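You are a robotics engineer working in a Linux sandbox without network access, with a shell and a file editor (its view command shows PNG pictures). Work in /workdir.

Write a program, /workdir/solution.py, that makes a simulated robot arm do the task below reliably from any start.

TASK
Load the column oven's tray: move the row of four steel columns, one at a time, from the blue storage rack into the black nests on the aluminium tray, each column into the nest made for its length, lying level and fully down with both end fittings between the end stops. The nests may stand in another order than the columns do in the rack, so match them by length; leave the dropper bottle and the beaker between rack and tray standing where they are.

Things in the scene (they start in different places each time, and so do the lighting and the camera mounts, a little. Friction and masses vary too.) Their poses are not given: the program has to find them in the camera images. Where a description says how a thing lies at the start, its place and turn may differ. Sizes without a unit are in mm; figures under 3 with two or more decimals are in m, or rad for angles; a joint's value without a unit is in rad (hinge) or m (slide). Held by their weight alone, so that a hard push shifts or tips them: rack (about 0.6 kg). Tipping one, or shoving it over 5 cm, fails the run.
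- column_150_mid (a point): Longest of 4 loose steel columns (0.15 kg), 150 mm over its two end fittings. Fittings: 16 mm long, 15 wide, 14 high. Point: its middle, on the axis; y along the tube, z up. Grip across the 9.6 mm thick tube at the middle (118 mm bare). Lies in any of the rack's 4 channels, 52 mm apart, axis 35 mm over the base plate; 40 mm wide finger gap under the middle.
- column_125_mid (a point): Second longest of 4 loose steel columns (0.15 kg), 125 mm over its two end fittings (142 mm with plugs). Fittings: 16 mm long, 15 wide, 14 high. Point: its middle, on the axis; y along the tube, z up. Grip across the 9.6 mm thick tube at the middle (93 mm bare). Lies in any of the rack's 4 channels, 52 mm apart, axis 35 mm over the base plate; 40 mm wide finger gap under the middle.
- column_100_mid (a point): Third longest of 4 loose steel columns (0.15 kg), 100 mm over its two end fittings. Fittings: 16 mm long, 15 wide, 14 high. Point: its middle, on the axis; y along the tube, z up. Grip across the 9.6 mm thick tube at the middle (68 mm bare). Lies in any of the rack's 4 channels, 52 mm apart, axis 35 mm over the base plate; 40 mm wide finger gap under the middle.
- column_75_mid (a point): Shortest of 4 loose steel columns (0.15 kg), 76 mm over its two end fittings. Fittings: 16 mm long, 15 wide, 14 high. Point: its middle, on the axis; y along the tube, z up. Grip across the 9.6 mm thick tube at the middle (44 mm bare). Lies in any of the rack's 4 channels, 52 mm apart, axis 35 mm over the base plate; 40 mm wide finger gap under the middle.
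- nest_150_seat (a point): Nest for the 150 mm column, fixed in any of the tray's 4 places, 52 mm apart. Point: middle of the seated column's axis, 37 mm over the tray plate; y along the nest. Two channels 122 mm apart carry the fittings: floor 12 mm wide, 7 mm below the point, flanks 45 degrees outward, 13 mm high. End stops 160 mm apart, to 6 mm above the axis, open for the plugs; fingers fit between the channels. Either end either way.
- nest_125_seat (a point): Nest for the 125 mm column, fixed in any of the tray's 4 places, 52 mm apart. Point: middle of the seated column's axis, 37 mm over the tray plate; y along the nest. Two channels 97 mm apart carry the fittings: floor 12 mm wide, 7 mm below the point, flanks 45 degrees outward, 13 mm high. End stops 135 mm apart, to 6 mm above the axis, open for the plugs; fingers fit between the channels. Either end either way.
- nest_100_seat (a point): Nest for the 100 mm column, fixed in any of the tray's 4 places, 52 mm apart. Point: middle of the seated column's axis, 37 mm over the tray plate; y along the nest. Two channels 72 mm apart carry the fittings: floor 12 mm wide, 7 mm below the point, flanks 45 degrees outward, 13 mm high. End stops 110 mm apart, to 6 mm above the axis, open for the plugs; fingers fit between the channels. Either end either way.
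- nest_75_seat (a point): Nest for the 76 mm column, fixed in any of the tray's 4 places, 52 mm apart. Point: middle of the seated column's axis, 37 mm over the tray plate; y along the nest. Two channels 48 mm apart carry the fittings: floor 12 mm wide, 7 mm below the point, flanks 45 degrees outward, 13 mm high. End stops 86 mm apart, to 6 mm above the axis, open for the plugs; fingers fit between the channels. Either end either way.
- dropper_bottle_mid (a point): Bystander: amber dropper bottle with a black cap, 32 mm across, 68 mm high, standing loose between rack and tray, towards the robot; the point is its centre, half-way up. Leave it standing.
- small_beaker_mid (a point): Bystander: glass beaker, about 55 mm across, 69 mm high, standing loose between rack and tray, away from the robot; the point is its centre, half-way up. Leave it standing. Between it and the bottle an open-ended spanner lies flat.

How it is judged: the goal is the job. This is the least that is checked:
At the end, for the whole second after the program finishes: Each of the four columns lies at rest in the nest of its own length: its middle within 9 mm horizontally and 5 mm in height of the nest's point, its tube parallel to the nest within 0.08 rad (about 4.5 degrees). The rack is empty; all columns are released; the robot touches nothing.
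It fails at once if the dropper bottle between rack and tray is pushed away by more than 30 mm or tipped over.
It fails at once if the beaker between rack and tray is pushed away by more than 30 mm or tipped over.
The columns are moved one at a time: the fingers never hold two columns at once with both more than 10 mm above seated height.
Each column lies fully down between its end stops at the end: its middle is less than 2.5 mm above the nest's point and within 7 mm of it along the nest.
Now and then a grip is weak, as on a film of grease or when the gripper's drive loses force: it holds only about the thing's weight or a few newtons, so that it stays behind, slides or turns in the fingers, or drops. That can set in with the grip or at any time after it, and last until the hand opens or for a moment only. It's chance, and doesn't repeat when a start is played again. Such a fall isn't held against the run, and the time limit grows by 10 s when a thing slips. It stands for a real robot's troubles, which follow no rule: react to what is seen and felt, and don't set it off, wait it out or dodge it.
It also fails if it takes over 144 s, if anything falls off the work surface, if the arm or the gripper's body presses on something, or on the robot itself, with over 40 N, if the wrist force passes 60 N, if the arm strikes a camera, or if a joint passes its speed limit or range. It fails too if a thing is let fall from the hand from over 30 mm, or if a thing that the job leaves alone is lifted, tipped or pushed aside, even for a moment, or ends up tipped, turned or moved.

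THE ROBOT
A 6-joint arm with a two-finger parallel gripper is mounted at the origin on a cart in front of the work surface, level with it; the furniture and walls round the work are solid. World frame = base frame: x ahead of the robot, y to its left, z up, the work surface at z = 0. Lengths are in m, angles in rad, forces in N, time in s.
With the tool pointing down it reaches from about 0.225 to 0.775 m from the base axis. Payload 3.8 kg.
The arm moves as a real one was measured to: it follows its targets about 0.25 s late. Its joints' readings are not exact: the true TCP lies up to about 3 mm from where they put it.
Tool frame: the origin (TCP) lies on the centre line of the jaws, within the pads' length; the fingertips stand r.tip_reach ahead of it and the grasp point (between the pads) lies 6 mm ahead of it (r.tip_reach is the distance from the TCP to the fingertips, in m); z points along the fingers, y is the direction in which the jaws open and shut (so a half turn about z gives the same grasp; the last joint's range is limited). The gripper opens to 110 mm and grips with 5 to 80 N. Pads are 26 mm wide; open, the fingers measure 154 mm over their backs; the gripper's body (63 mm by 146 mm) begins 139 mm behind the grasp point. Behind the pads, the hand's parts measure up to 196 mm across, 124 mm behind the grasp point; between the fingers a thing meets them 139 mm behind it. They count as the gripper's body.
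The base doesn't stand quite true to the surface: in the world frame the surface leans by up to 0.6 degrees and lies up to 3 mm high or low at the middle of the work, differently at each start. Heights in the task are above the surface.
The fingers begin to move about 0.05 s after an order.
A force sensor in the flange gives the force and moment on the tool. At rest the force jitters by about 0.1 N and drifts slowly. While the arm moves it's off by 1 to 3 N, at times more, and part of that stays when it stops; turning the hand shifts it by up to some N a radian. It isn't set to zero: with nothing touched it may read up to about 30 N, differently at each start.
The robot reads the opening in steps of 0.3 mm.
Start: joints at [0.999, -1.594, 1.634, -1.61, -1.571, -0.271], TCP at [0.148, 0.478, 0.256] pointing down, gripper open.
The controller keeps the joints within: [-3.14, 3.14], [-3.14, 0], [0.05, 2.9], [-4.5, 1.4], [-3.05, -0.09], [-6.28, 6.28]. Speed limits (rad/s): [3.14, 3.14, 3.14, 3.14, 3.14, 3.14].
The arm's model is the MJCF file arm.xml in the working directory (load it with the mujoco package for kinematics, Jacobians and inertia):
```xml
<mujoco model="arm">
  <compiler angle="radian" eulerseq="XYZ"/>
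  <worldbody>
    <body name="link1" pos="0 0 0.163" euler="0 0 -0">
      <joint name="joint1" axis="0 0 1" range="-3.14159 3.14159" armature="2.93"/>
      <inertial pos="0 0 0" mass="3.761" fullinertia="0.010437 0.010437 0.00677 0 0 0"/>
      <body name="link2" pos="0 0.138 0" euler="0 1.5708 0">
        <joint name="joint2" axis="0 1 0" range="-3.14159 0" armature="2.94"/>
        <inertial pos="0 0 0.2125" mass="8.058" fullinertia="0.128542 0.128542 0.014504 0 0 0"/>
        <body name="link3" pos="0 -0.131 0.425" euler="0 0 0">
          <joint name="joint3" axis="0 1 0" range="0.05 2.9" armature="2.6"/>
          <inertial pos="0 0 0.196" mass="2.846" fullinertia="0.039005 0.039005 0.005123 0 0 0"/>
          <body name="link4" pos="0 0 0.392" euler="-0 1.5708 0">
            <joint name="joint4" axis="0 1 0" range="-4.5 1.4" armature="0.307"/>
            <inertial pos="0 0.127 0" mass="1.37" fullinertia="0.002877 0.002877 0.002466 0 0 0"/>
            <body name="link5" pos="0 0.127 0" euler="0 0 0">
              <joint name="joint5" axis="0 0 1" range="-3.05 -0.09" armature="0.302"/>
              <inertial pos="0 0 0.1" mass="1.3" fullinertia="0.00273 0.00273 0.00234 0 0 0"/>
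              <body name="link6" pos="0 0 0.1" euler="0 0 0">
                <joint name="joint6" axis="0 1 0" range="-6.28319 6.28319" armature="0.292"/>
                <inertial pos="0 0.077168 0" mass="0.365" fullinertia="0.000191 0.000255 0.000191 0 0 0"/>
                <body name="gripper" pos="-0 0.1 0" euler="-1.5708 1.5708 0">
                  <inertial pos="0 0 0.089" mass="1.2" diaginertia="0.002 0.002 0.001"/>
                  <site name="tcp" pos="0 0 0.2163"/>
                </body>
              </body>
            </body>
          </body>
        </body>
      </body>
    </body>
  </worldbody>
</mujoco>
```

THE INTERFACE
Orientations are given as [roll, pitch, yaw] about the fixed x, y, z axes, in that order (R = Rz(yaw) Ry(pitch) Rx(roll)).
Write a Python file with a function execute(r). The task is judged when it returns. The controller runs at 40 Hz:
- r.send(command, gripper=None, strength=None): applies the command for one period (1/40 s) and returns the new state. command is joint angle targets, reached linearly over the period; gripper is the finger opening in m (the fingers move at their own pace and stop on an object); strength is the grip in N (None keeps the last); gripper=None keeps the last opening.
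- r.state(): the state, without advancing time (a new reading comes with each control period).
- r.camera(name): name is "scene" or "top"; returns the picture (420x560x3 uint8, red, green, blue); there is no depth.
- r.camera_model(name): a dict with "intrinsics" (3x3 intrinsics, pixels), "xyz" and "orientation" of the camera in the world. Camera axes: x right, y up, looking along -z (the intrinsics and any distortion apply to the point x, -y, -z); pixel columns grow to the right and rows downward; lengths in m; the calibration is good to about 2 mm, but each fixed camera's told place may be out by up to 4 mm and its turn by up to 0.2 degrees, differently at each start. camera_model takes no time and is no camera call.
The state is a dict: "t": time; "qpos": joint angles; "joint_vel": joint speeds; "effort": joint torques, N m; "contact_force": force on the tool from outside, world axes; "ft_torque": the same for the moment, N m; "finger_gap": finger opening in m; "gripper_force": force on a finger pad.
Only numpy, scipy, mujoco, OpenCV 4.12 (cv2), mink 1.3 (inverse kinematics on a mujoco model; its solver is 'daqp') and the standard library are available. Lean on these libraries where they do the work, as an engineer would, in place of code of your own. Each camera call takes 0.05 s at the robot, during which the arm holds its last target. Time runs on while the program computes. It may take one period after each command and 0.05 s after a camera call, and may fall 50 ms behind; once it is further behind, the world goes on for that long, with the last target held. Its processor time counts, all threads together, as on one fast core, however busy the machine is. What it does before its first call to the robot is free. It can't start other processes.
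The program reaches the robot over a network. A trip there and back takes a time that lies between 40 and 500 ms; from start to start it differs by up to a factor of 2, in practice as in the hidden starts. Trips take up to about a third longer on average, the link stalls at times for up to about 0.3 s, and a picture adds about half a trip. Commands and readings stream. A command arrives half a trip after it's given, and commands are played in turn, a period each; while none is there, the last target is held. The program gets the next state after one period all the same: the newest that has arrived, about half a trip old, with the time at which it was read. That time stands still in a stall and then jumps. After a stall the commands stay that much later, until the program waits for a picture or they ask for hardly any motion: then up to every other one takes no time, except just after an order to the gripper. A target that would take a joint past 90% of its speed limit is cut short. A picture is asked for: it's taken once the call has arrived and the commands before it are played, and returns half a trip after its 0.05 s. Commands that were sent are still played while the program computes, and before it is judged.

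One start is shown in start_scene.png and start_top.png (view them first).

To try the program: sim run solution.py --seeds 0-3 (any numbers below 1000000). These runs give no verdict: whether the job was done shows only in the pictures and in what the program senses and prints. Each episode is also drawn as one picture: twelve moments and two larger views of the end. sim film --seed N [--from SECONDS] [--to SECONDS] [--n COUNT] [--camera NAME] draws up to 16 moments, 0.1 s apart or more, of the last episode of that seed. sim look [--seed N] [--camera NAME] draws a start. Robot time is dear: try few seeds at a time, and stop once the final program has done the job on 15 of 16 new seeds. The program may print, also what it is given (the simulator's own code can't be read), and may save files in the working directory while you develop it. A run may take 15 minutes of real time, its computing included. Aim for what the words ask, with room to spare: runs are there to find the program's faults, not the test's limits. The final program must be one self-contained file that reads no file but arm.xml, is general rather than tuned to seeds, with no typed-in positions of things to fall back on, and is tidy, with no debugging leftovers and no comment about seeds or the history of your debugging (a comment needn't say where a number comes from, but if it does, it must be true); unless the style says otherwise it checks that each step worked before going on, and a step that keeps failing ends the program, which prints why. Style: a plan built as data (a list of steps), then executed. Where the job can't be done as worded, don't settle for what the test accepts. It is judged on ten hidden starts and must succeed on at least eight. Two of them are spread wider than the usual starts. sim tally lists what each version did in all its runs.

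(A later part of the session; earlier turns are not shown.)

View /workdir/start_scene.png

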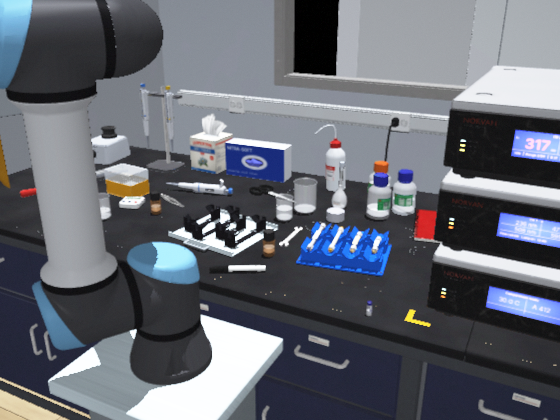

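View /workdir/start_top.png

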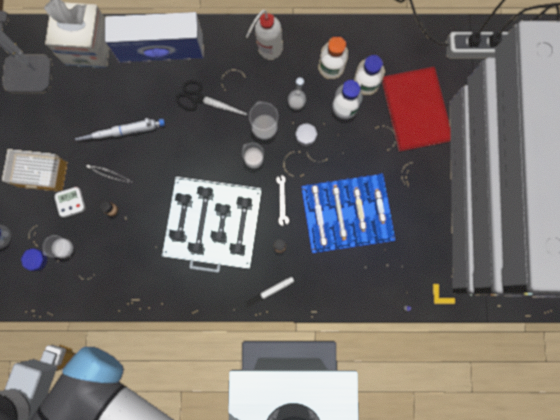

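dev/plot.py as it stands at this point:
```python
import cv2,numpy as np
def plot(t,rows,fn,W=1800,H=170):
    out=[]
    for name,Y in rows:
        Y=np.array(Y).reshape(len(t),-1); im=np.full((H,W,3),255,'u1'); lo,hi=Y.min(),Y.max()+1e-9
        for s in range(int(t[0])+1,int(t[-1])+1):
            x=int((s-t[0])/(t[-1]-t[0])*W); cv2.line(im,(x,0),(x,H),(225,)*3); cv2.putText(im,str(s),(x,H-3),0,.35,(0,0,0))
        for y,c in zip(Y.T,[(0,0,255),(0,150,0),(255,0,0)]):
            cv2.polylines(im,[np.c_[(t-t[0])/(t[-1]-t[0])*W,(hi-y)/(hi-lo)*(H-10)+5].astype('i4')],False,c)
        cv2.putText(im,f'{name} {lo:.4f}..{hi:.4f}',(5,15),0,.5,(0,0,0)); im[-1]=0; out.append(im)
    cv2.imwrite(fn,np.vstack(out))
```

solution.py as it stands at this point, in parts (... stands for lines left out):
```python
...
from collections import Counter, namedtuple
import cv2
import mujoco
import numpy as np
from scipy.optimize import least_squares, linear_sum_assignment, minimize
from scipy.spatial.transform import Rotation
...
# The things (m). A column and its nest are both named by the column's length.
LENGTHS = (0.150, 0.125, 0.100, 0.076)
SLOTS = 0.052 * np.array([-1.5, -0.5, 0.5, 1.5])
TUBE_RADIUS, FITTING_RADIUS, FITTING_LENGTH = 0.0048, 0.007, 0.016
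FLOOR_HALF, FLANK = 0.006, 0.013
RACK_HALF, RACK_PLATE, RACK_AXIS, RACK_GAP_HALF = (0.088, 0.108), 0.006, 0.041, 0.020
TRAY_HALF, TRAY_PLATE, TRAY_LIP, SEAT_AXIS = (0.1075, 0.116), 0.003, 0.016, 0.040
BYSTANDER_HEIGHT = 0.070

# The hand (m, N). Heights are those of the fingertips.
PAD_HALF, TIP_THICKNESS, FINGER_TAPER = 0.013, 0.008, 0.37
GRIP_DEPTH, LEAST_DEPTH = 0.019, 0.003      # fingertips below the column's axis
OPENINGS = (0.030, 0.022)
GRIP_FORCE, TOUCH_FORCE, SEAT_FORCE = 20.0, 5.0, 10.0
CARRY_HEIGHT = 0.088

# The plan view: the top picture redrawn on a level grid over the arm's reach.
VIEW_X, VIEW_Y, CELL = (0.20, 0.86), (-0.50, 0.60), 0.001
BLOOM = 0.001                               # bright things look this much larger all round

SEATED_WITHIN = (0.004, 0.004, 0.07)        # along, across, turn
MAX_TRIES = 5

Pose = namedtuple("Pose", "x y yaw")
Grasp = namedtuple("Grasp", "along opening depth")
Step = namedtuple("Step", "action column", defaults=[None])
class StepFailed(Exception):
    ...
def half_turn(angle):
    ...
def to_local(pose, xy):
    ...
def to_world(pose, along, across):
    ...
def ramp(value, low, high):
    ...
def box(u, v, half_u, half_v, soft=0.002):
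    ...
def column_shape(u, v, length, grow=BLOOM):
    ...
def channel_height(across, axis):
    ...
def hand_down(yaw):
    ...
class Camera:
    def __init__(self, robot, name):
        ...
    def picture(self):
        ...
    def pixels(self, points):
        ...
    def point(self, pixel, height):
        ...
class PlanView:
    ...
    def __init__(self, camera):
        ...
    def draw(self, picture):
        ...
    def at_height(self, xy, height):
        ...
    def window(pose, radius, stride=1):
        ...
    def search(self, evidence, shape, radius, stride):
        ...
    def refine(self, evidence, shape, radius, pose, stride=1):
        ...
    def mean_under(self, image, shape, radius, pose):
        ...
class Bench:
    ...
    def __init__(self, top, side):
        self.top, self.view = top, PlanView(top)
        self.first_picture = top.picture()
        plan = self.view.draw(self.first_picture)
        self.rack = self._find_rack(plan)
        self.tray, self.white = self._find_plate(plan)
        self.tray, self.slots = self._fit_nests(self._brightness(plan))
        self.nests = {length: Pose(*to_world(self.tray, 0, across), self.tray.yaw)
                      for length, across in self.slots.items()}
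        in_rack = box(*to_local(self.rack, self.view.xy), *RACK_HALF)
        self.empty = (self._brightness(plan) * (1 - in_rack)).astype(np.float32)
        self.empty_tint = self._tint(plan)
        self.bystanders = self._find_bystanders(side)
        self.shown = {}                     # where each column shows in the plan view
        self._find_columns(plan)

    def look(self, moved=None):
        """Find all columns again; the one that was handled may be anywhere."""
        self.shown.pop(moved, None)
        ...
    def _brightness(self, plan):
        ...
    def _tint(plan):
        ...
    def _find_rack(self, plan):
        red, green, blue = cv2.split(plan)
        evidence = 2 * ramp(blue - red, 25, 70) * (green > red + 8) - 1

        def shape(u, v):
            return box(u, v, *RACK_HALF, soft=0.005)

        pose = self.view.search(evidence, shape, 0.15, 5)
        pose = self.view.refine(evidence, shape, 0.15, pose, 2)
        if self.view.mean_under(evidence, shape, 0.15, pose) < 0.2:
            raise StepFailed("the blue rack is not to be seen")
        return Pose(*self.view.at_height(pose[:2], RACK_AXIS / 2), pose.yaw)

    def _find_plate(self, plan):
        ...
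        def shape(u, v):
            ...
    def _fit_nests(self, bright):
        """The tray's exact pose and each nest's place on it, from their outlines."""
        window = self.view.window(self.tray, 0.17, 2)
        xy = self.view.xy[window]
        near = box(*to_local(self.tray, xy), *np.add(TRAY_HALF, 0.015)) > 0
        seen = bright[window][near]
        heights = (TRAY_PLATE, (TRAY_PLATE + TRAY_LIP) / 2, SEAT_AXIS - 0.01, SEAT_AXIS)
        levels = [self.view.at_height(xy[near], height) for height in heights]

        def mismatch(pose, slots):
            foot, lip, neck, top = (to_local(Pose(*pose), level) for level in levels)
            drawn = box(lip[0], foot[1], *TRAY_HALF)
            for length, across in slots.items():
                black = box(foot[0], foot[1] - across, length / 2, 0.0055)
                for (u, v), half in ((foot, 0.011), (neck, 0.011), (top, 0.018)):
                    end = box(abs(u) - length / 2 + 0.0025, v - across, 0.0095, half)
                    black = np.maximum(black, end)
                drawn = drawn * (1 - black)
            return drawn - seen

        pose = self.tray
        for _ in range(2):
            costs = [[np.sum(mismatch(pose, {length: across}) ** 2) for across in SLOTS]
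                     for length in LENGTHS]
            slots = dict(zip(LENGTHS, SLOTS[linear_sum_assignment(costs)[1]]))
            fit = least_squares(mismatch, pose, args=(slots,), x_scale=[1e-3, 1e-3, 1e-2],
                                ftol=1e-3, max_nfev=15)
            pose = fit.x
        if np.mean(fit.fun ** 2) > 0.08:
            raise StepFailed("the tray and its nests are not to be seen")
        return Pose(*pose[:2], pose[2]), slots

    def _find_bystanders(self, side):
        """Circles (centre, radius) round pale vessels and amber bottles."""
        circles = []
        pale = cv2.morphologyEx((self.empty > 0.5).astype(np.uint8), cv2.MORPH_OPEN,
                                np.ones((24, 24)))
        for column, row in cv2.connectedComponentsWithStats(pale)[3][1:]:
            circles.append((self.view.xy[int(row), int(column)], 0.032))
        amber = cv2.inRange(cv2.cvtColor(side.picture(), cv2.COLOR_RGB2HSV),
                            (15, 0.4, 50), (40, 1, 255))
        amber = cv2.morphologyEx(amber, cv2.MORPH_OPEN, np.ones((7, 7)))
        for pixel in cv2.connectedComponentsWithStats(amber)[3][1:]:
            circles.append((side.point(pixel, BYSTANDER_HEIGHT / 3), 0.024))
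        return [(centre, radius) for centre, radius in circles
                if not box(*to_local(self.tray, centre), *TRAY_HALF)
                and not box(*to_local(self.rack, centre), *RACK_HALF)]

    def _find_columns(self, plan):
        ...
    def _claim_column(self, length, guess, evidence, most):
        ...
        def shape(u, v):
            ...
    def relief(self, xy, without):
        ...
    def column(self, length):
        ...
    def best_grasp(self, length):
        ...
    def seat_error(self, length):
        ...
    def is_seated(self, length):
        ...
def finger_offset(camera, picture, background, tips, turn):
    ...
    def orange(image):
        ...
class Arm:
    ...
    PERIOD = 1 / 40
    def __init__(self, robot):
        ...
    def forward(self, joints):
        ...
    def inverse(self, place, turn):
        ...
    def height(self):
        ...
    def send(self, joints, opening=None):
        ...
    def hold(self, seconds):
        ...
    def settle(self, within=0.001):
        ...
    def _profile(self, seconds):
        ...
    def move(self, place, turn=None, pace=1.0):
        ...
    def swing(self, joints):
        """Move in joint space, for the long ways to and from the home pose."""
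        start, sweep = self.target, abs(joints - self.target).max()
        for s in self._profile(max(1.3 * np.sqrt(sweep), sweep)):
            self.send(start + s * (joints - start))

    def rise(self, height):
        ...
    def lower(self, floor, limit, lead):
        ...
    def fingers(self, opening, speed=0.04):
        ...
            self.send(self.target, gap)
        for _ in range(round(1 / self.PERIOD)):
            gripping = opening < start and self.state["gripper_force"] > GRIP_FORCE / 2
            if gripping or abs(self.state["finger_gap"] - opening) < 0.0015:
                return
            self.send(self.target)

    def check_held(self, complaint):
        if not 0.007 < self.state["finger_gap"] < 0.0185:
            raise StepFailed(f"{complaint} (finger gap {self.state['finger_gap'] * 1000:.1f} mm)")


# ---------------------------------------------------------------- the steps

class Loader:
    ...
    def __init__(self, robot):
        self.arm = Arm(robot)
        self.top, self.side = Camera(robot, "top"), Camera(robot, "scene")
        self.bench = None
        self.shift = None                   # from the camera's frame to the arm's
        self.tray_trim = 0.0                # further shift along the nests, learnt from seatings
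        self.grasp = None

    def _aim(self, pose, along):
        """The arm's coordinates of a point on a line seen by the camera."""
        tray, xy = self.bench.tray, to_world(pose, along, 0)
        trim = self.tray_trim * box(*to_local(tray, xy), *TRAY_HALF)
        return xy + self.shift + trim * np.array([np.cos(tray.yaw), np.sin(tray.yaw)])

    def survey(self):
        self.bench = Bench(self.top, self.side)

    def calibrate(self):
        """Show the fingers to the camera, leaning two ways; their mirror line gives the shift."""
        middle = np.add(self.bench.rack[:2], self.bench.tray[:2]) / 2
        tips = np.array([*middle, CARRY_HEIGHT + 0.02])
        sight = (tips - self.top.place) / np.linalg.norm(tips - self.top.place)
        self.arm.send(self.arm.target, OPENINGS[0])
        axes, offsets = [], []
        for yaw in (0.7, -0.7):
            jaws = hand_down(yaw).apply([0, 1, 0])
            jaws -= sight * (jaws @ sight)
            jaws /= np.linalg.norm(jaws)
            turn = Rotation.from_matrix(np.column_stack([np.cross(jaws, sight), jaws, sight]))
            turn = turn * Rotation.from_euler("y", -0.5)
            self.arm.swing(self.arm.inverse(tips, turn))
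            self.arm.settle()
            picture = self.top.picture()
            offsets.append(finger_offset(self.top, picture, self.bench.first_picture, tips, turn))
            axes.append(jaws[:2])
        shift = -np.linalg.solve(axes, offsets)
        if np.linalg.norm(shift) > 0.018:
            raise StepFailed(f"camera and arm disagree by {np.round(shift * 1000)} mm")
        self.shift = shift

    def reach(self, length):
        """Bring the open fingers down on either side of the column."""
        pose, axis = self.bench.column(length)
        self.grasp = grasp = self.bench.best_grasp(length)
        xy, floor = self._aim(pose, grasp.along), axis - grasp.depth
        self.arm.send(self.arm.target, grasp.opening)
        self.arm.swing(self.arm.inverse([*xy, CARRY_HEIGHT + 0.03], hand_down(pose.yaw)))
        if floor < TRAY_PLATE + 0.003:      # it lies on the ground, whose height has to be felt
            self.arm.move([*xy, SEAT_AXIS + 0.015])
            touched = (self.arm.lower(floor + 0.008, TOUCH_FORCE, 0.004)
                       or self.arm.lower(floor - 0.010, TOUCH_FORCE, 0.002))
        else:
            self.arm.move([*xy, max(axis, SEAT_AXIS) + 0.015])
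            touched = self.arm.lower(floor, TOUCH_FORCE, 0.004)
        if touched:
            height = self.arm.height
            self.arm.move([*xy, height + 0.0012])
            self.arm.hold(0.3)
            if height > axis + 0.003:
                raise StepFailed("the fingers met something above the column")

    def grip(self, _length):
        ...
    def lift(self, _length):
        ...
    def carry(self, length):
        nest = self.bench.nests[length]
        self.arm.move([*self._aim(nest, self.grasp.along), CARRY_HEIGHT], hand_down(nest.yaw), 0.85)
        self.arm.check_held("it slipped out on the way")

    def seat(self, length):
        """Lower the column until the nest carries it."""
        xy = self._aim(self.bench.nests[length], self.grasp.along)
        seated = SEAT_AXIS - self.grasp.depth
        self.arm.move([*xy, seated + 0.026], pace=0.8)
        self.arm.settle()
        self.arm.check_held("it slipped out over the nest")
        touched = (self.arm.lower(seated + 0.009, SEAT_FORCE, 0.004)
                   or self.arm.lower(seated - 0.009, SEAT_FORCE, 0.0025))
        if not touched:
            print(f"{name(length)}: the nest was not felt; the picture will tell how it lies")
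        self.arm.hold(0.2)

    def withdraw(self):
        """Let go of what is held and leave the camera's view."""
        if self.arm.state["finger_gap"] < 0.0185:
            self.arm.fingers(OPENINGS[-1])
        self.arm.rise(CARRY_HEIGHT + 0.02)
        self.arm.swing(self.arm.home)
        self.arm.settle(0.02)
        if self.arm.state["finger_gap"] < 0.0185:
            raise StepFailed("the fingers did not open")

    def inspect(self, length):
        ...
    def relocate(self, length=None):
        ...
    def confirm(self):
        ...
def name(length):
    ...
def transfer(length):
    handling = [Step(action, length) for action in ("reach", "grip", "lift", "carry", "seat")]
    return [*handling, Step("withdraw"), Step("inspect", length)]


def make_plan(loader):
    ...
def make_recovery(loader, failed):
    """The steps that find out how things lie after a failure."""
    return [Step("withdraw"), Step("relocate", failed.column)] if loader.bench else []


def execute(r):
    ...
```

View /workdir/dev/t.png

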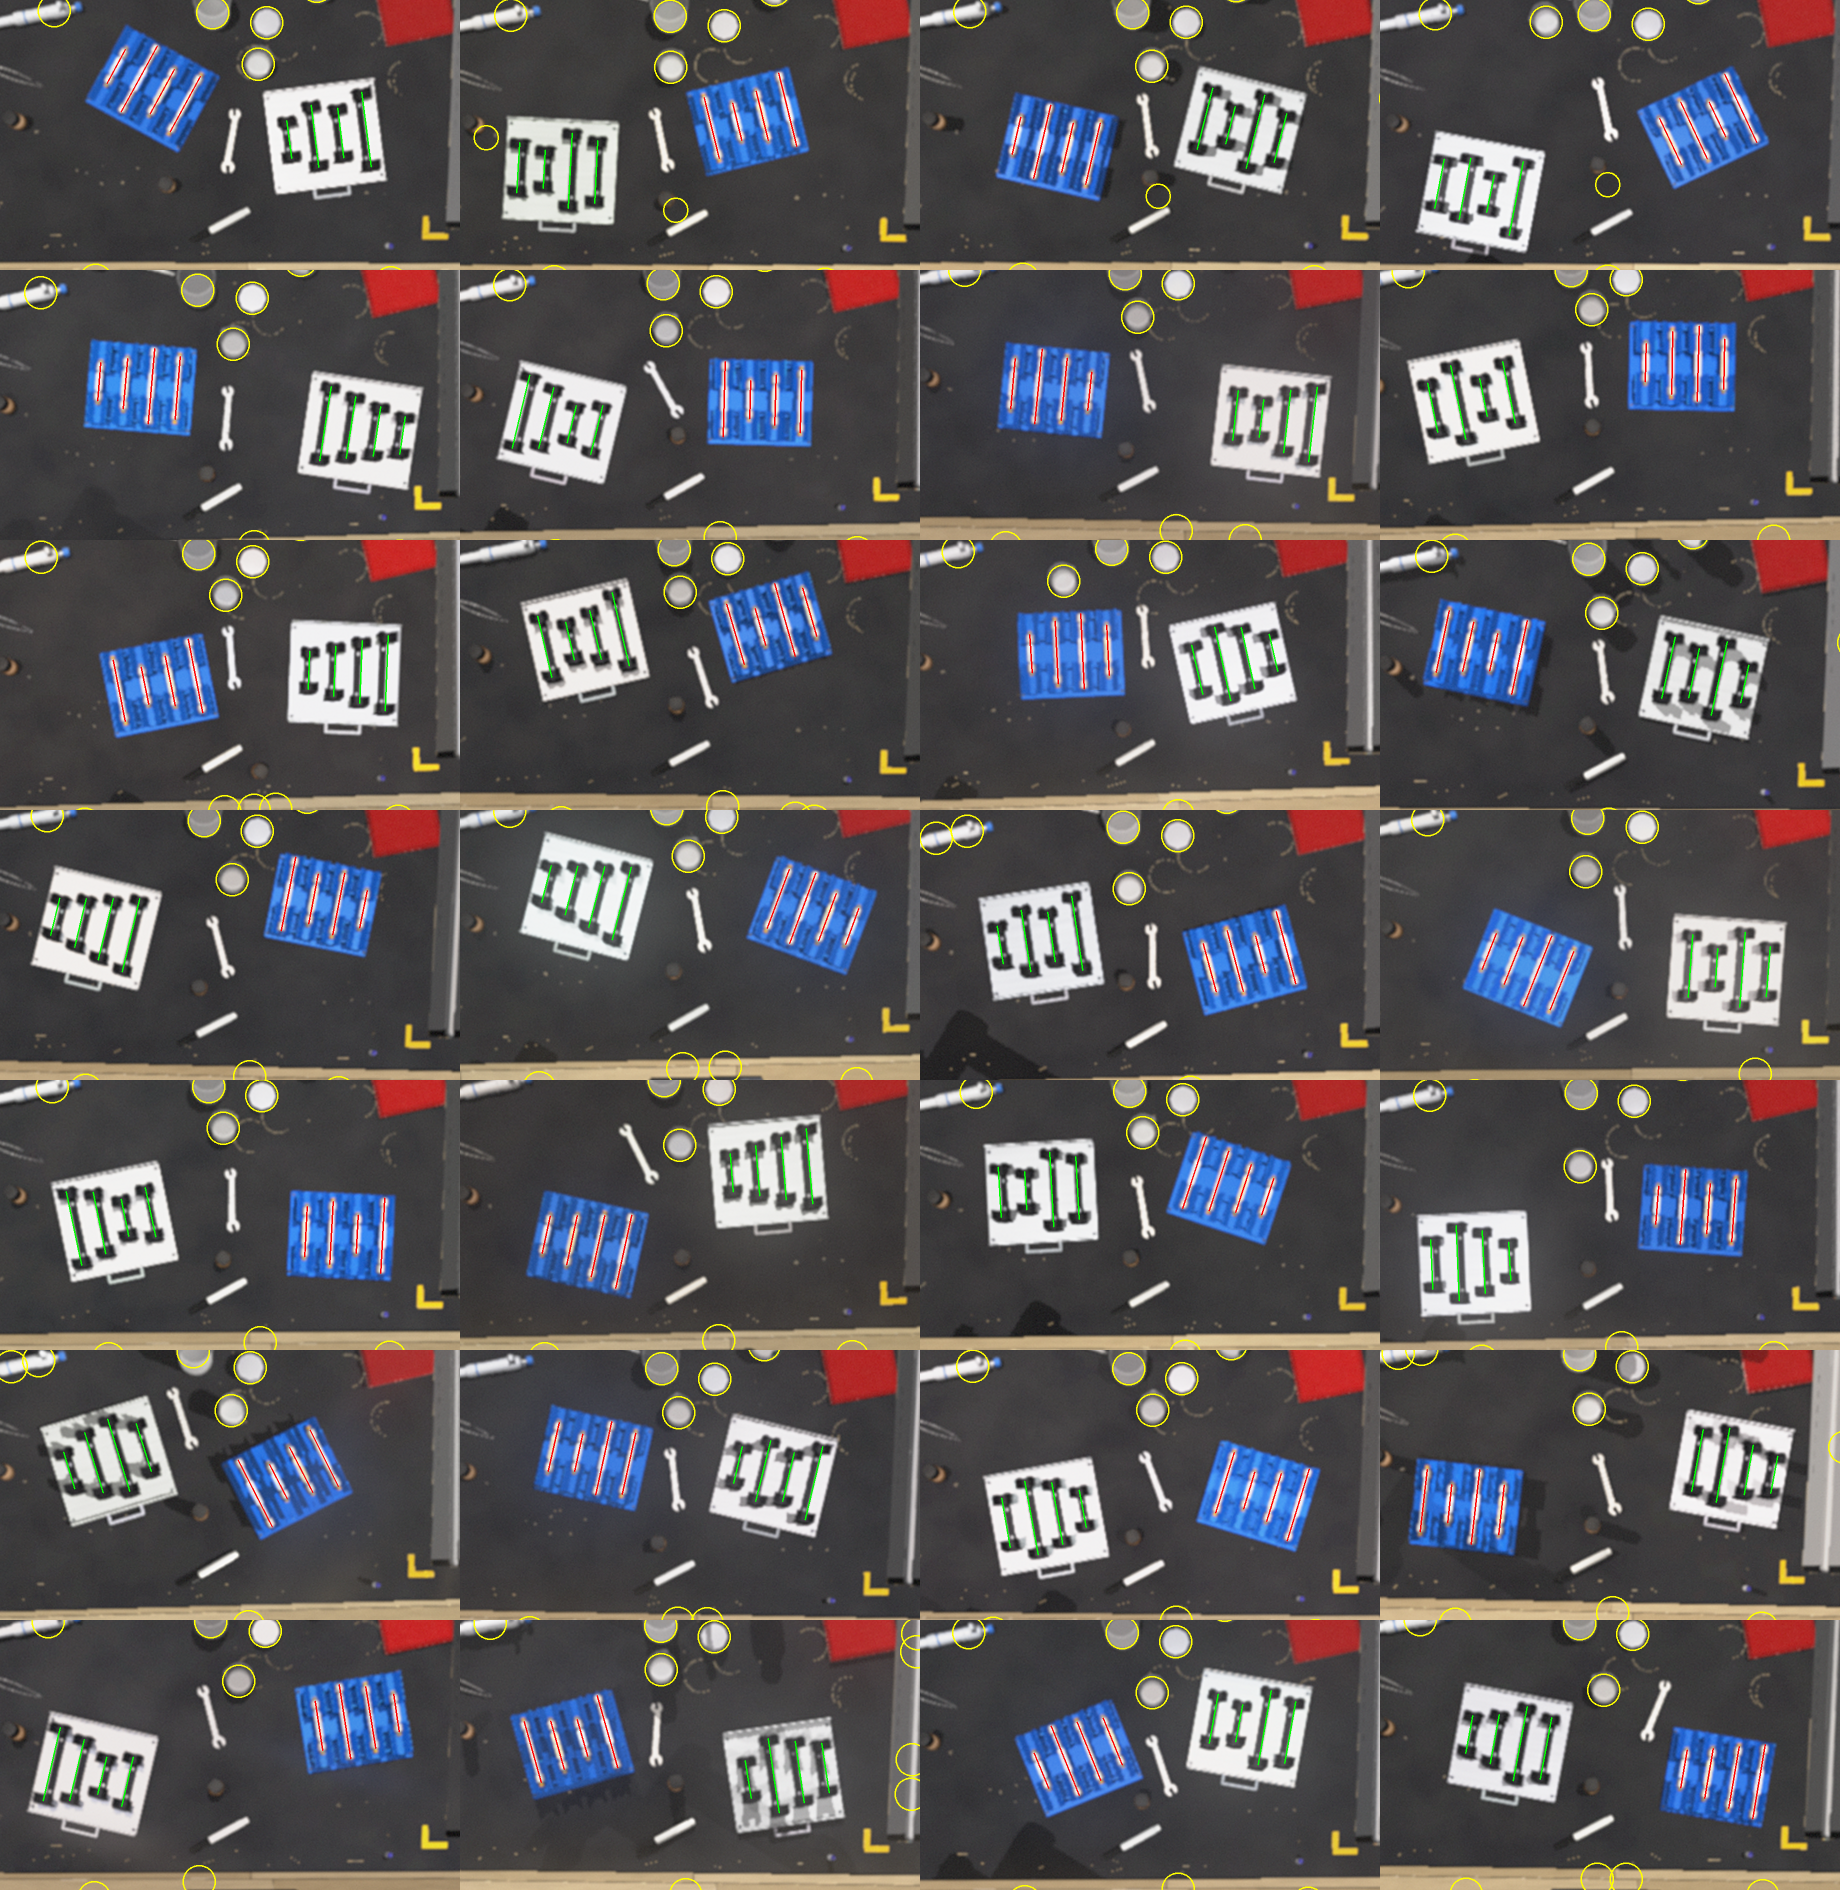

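```bash
cd /workdir; python3 - <<'E'
s=open('solution.py').read()
s=s.replace("pose[:2], RACK_AXIS / 2)","pose[:2], RACK_PLATE)").replace("np.ones((7, 7))","np.ones((5, 5))").replace("BYSTANDER_HEIGHT / 3","AMBER_HEIGHT").replace("(15, 0.4, 50)","(15, 0.35, 50)")
s=s.replace("BYSTANDER_HEIGHT = 0.070","BYSTANDER_HEIGHT, AMBER_HEIGHT = 0.070, 0.014").replace("(0.20, 0.86)","(0.22, 0.90)").replace("Pose(*pose[:2], pose[2]), slots","Pose(*pose), slots")
s=s.replace("""        self._find_columns(plan)

    def look""","""        self._find_columns(plan)
        middle = np.mean(list(self.shown.values()), 0)
        self.rack = Pose(*middle[:2], self.rack.yaw)    # the full row marks its middle best

    def look""")
open('solution.py','w').write(s)
E
cat > dev/wrap.py <<'E'

_execute=execute
def execute(r):
    import pickle
    log=[];pics=[];ev=[]
    class P:
        tip_reach=r.tip_reach
        def state(s): return r.state()
        def camera_model(s,n): return r.camera_model(n)
        def camera(s,n):
            p=r.camera(n); pics.append((n,r.state()['t'],p)); return p
        def send(s,q,g=None,f=None):
            st=r.send(q,g,f); log.append(np.r_[st['t'],q,st['qpos'],st['contact_force'],st['ft_torque'],st['finger_gap'],st['gripper_force']]); return st
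    def hook(n):
        f=getattr(Loader,n)
        def g(self,*a):
            try: return f(self,*a)
            finally:
                A=self.arm; ev.append((n,A.state['t']))
                if n=='calibrate': print('  cal',round(A.state['t'],1),self.shift if self.shift is None else (self.shift*1e3).round(1))
                if n=='grip': self.info=f'  grip t={A.state["t"]:.1f} z={A.height*1e3:.1f} gap={A.state["finger_gap"]*1e3:.1f} {(np.array(self.grasp)*1e3).round(1)}'
                if n=='seat': print(self.info,f'| seat t={A.state["t"]:.1f} z={A.height*1e3:.1f}')
        setattr(Loader,n,g)
    for n in 'survey calibrate reach grip lift carry seat withdraw inspect relocate'.split(): hook(n)
    try: _execute(P())
    finally:
        k=int(r.camera_model('top')['xyz'][0]*1e6); print('key',k)
        pickle.dump(dict(log=np.array(log),pics=pics,ev=ev,top_m=r.camera_model('top'),scene_m=r.camera_model('scene')),open(f'dev/run_{k}.pkl','wb'))
E
cat solution.py dev/wrap.py > logged.py; sim run logged.py --seeds 3-4
```

```text
seed 3: ran (91.56 s, 2.65 s of it while the program computed)
  peaks (forces smoothed over 0.04 s; joint_speed as a share of its limit): {'wrist_N': 6.09, 'joint_speed': 0.56}
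  printed:
      cal 6.8 [-1.8  2.4]
    grip 150 mm column failed at 15 s: the fingers did not close on it (finger gap 6.8 mm)
    lift 150 mm column failed at 28 s: it stayed behind (finger gap 6.8 mm)
    grip 150 mm column failed at 40 s: the fingers did not close on it (finger gap 6.8 mm)
    lift 150 mm column failed at 53 s: it stayed behind (finger gap 6.8 mm)
    grip 150 mm column failed at 65 s: the fingers did not close on it (finger gap 6.8 mm)
    grip 150 mm column failed at 77 s: the fingers did not close on it (finger gap 6.5 mm)
    grip 150 mm column failed at 89 s: the fingers did not close on it (finger gap 6.0 mm)
    Stopping: 'grip 150 mm column' failed 5 times.
    key 336773
seed 4: ran (69.18 s, 2.15 s of it while the program computed)
  peaks (forces smoothed over 0.04 s; joint_speed as a share of its limit): {'wrist_N': 4.29, 'joint_speed': 0.56}
  printed:
      cal 7.4 [ 2.2 -2. ]
    grip 150 mm column failed at 16 s: the fingers did not close on it (finger gap 6.8 mm)
    grip 150 mm column failed at 29 s: the fingers did not close on it (finger gap 6.8 mm)
    grip 150 mm column failed at 42 s: the fingers did not close on it (finger gap 6.8 mm)
    grip 150 mm column failed at 54 s: the fingers did not close on it (finger gap 6.8 mm)
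    grip 150 mm column failed at 67 s: the fingers did not close on it (finger gap 6.8 mm)
    Stopping: 'grip 150 mm column' failed 5 times.
    key 360349
seed 3 drawn, picture: /workdir/pics/film_7_3.png
seed 4 drawn, picture: /workdir/pics/film_7_4.png
2 run
```

```bash
cd /workdir; cat > dev/pl.py <<'E'
import sys,pickle,numpy as np,mujoco
from plot import plot
M=mujoco.MjModel.from_xml_path('arm.xml'); M.site_pos[0,2]+=.025; D=mujoco.MjData(M)
def fk(q):
    D.qpos[:]=q; mujoco.mj_kinematics(M,D); return D.site_xpos[0].copy()
d=pickle.load(open(f'dev/run_{sys.argv[1]}.pkl','rb')); L=d['log']; a,b=map(float,sys.argv[2:4]); L=L[(L[:,0]>a)&(L[:,0]<b)]
print([(n,round(t,1)) for n,t in d['ev'] if a<t<b])
C=np.array([fk(l[1:7]) for l in L]);P=np.array([fk(l[7:13]) for l in L])
plot(L[:,0],[('z',np.minimum(np.c_[C[:,2],P[:,2]],.12)),('xy',P[:,:2]),('fxy',L[:,13:15]-L[0,13:15]),('fz',L[:,15]-L[0,15]),('gap',np.minimum(L[:,19],.031)),('gf',L[:,20])],'dev/s.png')
E
python3 dev/pl.py 336773 5 42; python3 -c "
import pickle,numpy as np
L,P=pickle.load(open('dev/e1.pkl','rb')); print(L[(L[:,0]>14)&(L[:,0]<34),13][::20])"
```

View /workdir/dev/s.png

View /workdir/pics/film_7_3.png

```text
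[('calibrate', 6.8), ('reach', 14.2), ('grip', 15.2), ('withdraw', 19.0), ('relocate', 19.0), ('reach', 26.5), ('grip', 27.4), ('lift', 28.5), ('withdraw', 31.6), ('relocate', 31.6), ('reach', 39.3), ('grip', 40.1)]
[0.0284   0.005964 0.005964 0.005964 0.005964 0.005964 0.005964 0.005964
 0.005964 0.005964 0.005964 0.005964 0.005964 0.005964 0.005964 0.005964
 0.005964 0.005964 0.005964 0.005964 0.005964 0.005964 0.005964 0.005964
 0.005964 0.005964 0.005964 0.005964 0.005964 0.005964 0.005964 0.005964
 0.005964 0.005964 0.005964]
```

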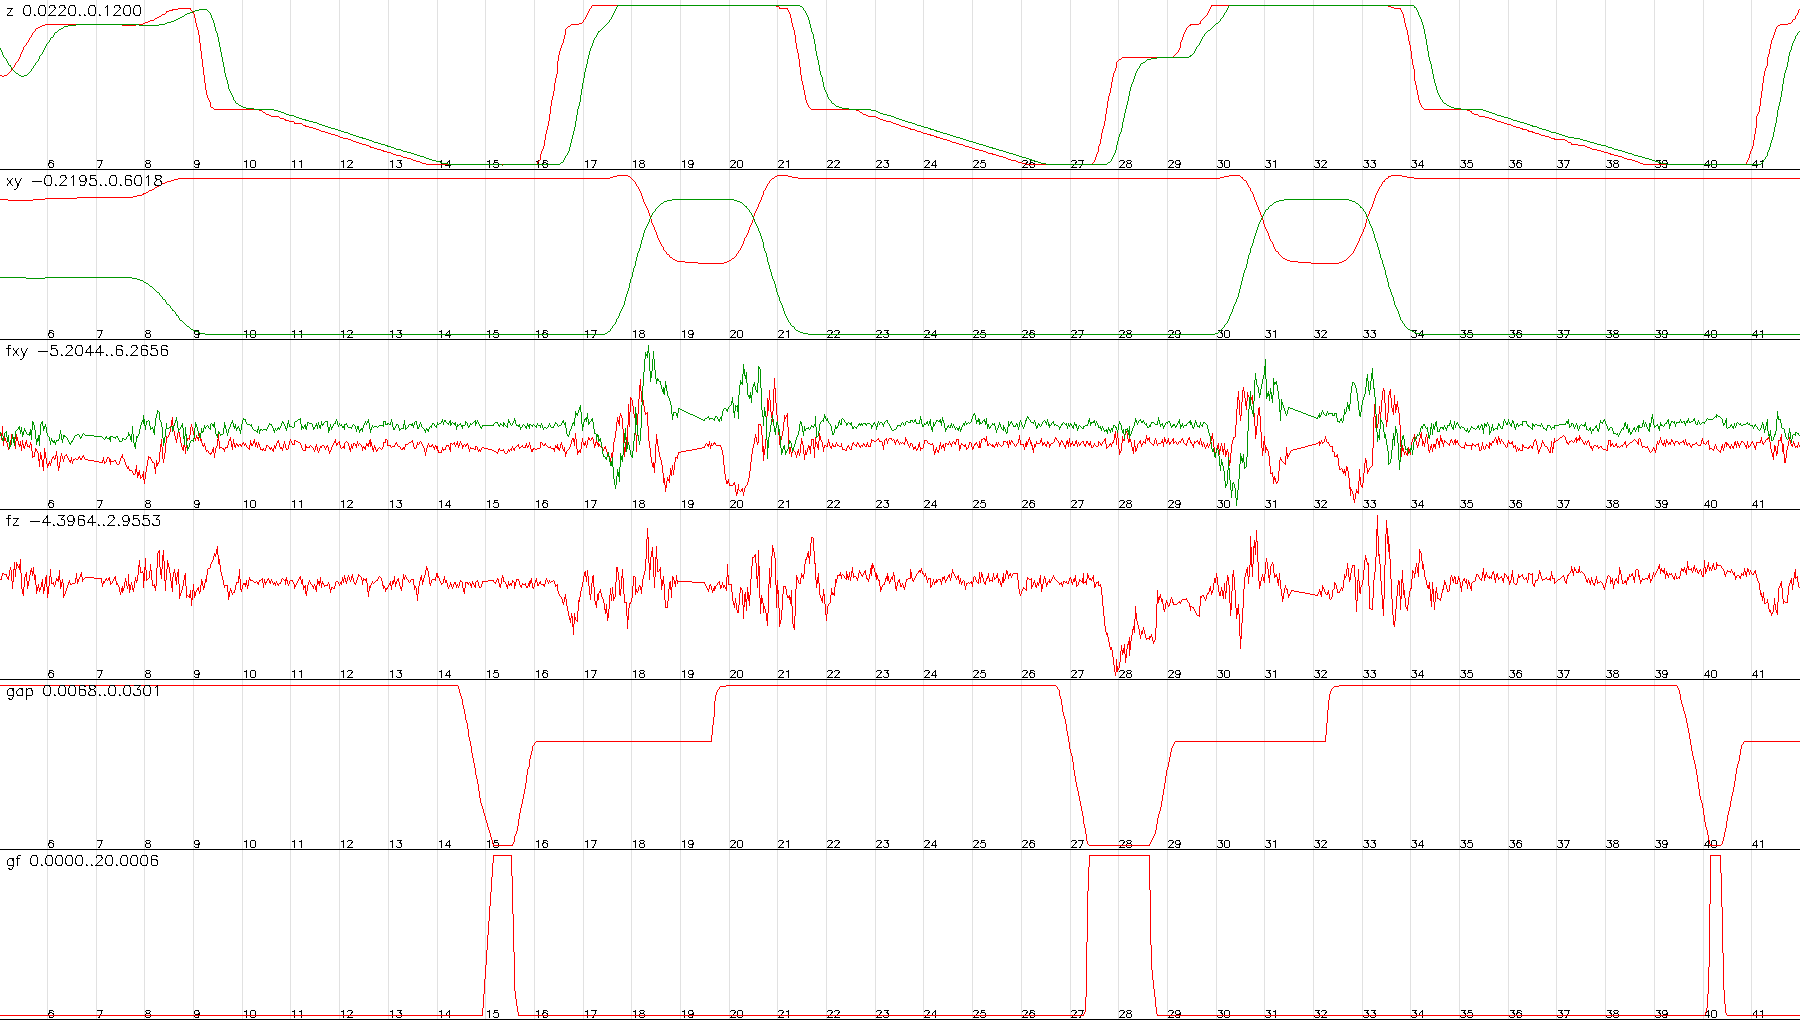

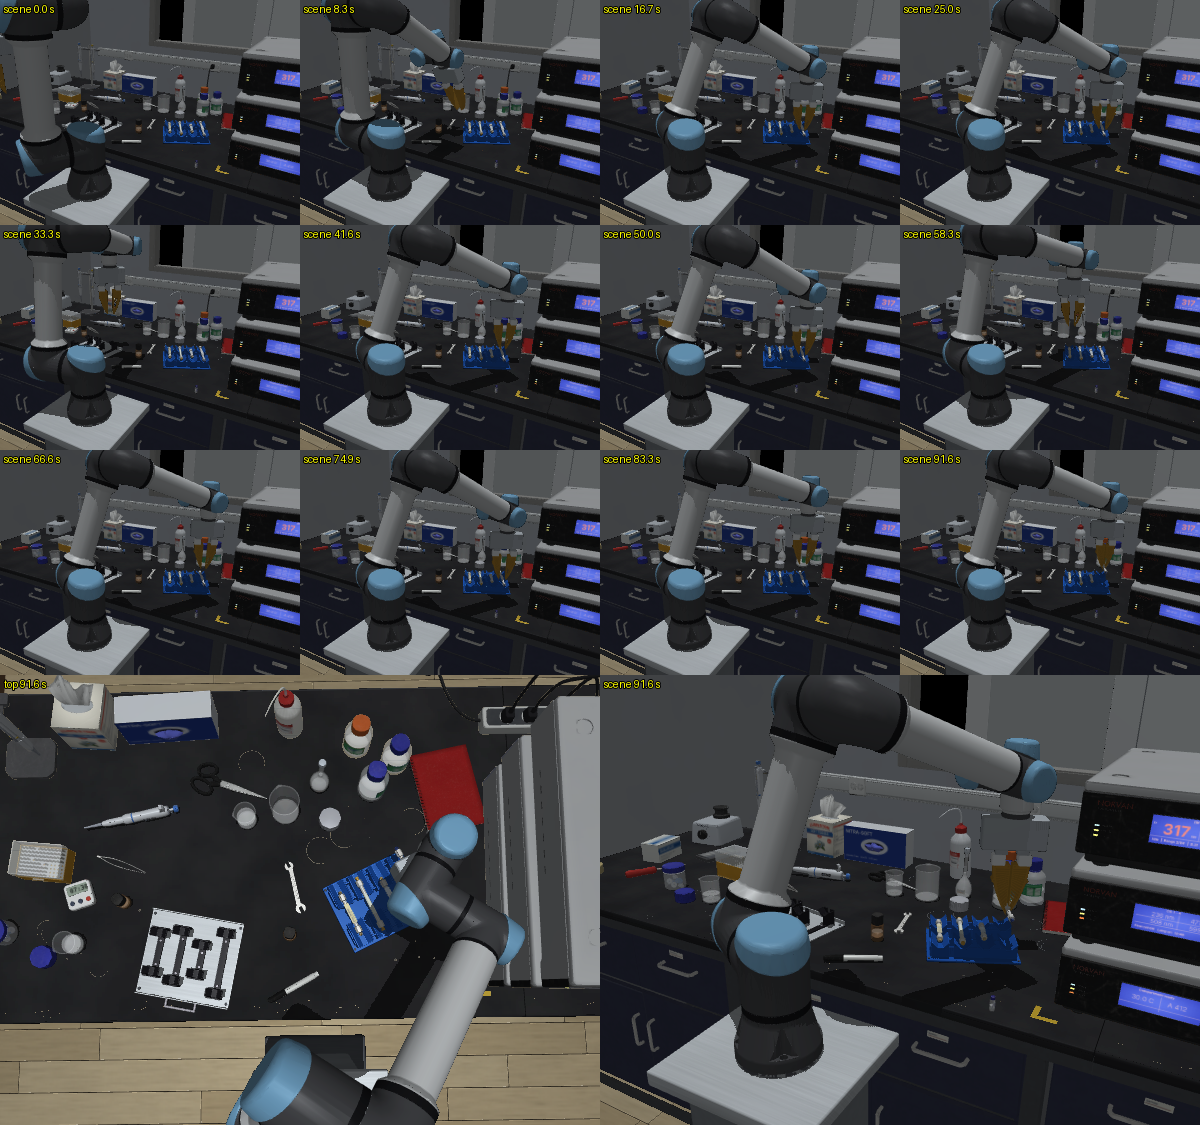

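```bash
cd /workdir; cat > dev/clear.py <<'E'
import sys,pickle; sys.path.insert(0,'.')
import numpy as np, solution as S, cv2
from scipy.spatial.transform import Rotation as Ro
class R:
    tip_reach=.025
    def state(s): return {'qpos':np.array([0.999,-1.594,1.634,-1.61,-1.571,-0.271])}
A=S.Arm(R())
for lean in (0,.12):
  for x in (.42,.5,.58,.66):
    o=[]
    for y in (-.22,-.26,-.3,-.33):
        A.forward(A.inverse([x,y,.02],S.hand_down(0)*Ro.from_euler('x',lean))); b=A.data.body('link4'); p=b.xpos+b.xmat.reshape(3,3)@[0,-.02,0]
        o.append((p-[0,.04,0]).round(3))
    print(lean,x,*o)
X=[]
for i in range(4):
    d=pickle.load(open(f'dev/s{i}.pkl','rb'))
    class Q:
        def camera_model(s,n): return d[n+'_m']
    row=[]
    for n in('top','scene'):
        c=S.Camera(Q(),n); im=cv2.resize(d[n][0][...,::-1],None,fx=2,fy=2)
        for z in (0,.16,.32,.48):
            p=c.pixels(np.array([[.85,-.41,z],[.35,-.41,z],[.35,-.6,z]]))*2+.5; cv2.polylines(im,[p.astype('i4')],False,(0,0,255))
        row.append(im[:760,760:])
    X+=row
cv2.imwrite('dev/t.png',np.hstack(X[:4]))
E
python3 dev/clear.py
```

View /workdir/dev/t.png

```text
0 0.42 [ 0.246 -0.296  0.361] [ 0.244 -0.326  0.361] [ 0.243 -0.356  0.361] [ 0.242 -0.38   0.361]
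0 0.5 [ 0.331 -0.314  0.361] [ 0.328 -0.345  0.361] [ 0.326 -0.376  0.361] [ 0.325 -0.399  0.361]
0 0.58 [ 0.416 -0.328  0.361] [ 0.412 -0.359  0.361] [ 0.41  -0.391  0.361] [ 0.408 -0.415  0.361]
0 0.66 [ 0.501 -0.339  0.361] [ 0.497 -0.371  0.361] [ 0.494 -0.403  0.361] [ 0.492 -0.427  0.361]
0.12 0.42 [ 0.249 -0.267  0.351] [ 0.246 -0.296  0.351] [ 0.244 -0.325  0.35 ] [ 0.243 -0.348  0.35 ]
0.12 0.5 [ 0.335 -0.284  0.352] [ 0.331 -0.314  0.351] [ 0.328 -0.344  0.351] [ 0.327 -0.367  0.351]
0.12 0.58 [ 0.42  -0.297  0.353] [ 0.416 -0.328  0.352] [ 0.413 -0.359  0.352] [ 0.411 -0.382  0.351]
0.12 0.66 [ 0.505 -0.306  0.353] [ 0.501 -0.338  0.353] [ 0.497 -0.37   0.352] [ 0.495 -0.394  0.352]
```

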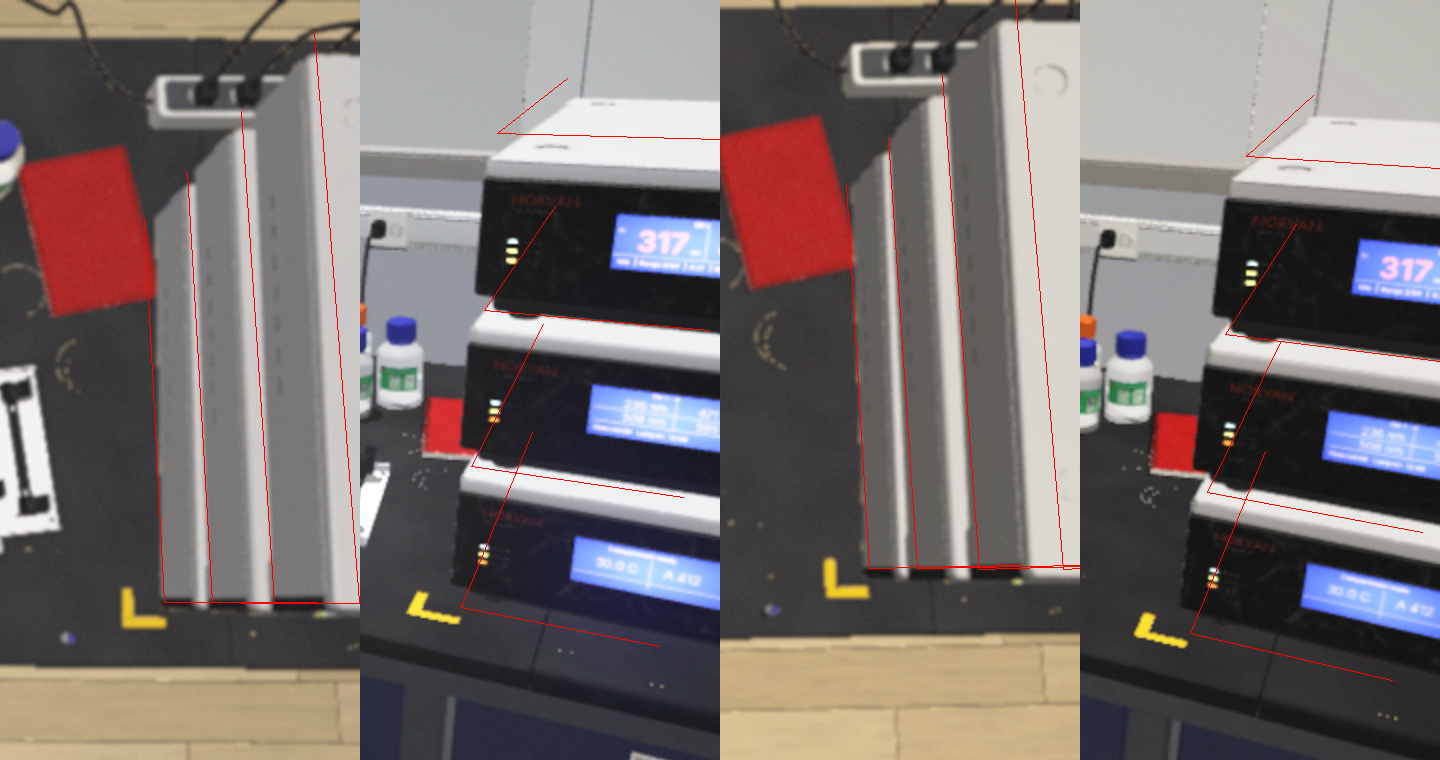

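```bash
cd /workdir; python3 - <<'E'
s=open('solution.py').read()
def rep(a,b):
    global s
    assert s.count(a)==1,a
    s=s.replace(a,b)
rep("CARRY_HEIGHT = 0.088\n","""HELD_GAP = (0.003, 0.018)                   # the soft pads close to less than the tube's size
CARRY_HEIGHT = 0.088
LEAN, LEAN_ZONE = 0.15, (-0.24, -0.32)      # far right, the wrist leans off the instrument stack
""")
rep("""    def check_held(self, complaint):
        if not 0.007 < self.state["finger_gap"] < 0.0185:
""","""    @property
    def holding(self):
        return HELD_GAP[0] < self.state["finger_gap"] < HELD_GAP[1]

    def check_held(self, complaint):
        if not self.holding:
""")
rep('''    def _aim(self, pose, along):
        """The arm's coordinates of a point on a line seen by the camera."""
        tray, xy = self.bench.tray, to_world(pose, along, 0)
        trim = self.tray_trim * box(*to_local(tray, xy), *TRAY_HALF)
        return xy + self.shift + trim * np.array([np.cos(tray.yaw), np.sin(tray.yaw)])
''','''    def _aim(self, pose):
        """The hand's place (x, y) and turn for the current grasp of a column at this pose."""
        tray, xy = self.bench.tray, to_world(pose, self.grasp.along, 0)
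        trim = self.tray_trim * box(*to_local(tray, xy), *TRAY_HALF)
        xy = xy + self.shift + trim * np.array([np.cos(tray.yaw), np.sin(tray.yaw)])
        lean = LEAN * ramp(xy[1], *LEAN_ZONE) * np.cos(pose.yaw)
        turn = hand_down(pose.yaw) * Rotation.from_euler("x", lean)
        return xy + turn.apply([0, 0, self.grasp.depth])[:2], turn
''')
rep("[*middle, CARRY_HEIGHT + 0.02]","[*middle, CARRY_HEIGHT + 0.03]")
rep("self.arm.swing(self.arm.inverse(tips, turn))","self.arm.move(tips, turn)")
rep("xy, floor = self._aim(pose, grasp.along), axis - grasp.depth","(xy, turn), floor = self._aim(pose), axis - grasp.depth")
rep("CARRY_HEIGHT + 0.03], hand_down(pose.yaw))","CARRY_HEIGHT + 0.03], turn)")
rep("""        nest = self.bench.nests[length]
        self.arm.move([*self._aim(nest, self.grasp.along), CARRY_HEIGHT], hand_down(nest.yaw), 0.85)
""","""        xy, turn = self._aim(self.bench.nests[length])
        self.arm.move([*xy, CARRY_HEIGHT], turn, pace=0.85)
""")
rep("xy = self._aim(self.bench.nests[length], self.grasp.along)","xy, _ = self._aim(self.bench.nests[length])")
rep('''    def withdraw(self):
        """Let go of what is held and leave the camera's view."""
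        if self.arm.state["finger_gap"] < 0.0185:
            self.arm.fingers(OPENINGS[-1])
''','''    def put_down(self):
        """If a column is still in the hand, lower it until something carries it."""
        self.arm.settle()
        if self.arm.holding and not self.arm.lower(-0.008, TOUCH_FORCE, 0.004):
            raise StepFailed("felt no ground under the column")

    def release(self):
        if self.arm.state["finger_gap"] < HELD_GAP[1]:
            self.arm.fingers(OPENINGS[-1])
        if self.arm.holding:
            raise StepFailed("the fingers did not open")

    def withdraw(self):
        """Leave the camera's view."""
''')
rep('''        if self.arm.state["finger_gap"] < 0.0185:
            raise StepFailed("the fingers did not open")
''','')
rep('[*handling, Step("withdraw")','[*handling, Step("release"), Step("withdraw")')
rep('''    return [Step("withdraw"), Step("relocate", failed.column)] if loader.bench else []
''','''    if loader.bench is None:
        return []
    return [Step("put_down"), Step("release"), Step("withdraw"), Step("relocate", failed.column)]
''')
rep("""        start, sweep = self.target, abs(joints - self.target).max()
""","""        start, sweep = self.target, abs(joints - self.target).max()
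""")
open('solution.py','w').write(s)
E
cat solution.py dev/wrap.py > logged.py; sim run logged.py --seeds 4
```

```text
seed 4: ran (100.65 s, 1.98 s of it while the program computed)
  peaks (forces smoothed over 0.04 s; joint_speed as a share of its limit): {'wrist_N': 20.23, 'joint_speed': 0.64}
  printed:
      cal 7.5 [ 2.2 -2. ]
      grip t=16.4 z=22.0 gap=6.8 [ 0. 30. 19.] | seat t=25.5 z=22.1
    150 mm column seated: +0.4 mm along, +0.0 mm across, -0.001 rad
    125 mm column: the nest was not felt; the picture will tell how it lies
      grip t=38.6 z=22.0 gap=6.5 [ 0. 30. 19.] | seat t=50.2 z=12.4
    125 mm column seated: -0.8 mm along, -0.5 mm across, +0.003 rad
      grip t=62.9 z=22.0 gap=6.5 [ 0. 30. 19.] | seat t=72.4 z=22.5
    100 mm column seated: -0.0 mm along, -0.5 mm across, +0.002 rad
      grip t=85.4 z=22.0 gap=6.5 [ 0. 30. 19.] | seat t=94.9 z=23.1
    76 mm column seated: -0.3 mm along, -0.9 mm across, -0.007 rad
    All four columns lie in their nests.
    key 360349
seed 4 drawn, picture: /workdir/pics/film_8_4.png
1 run
```

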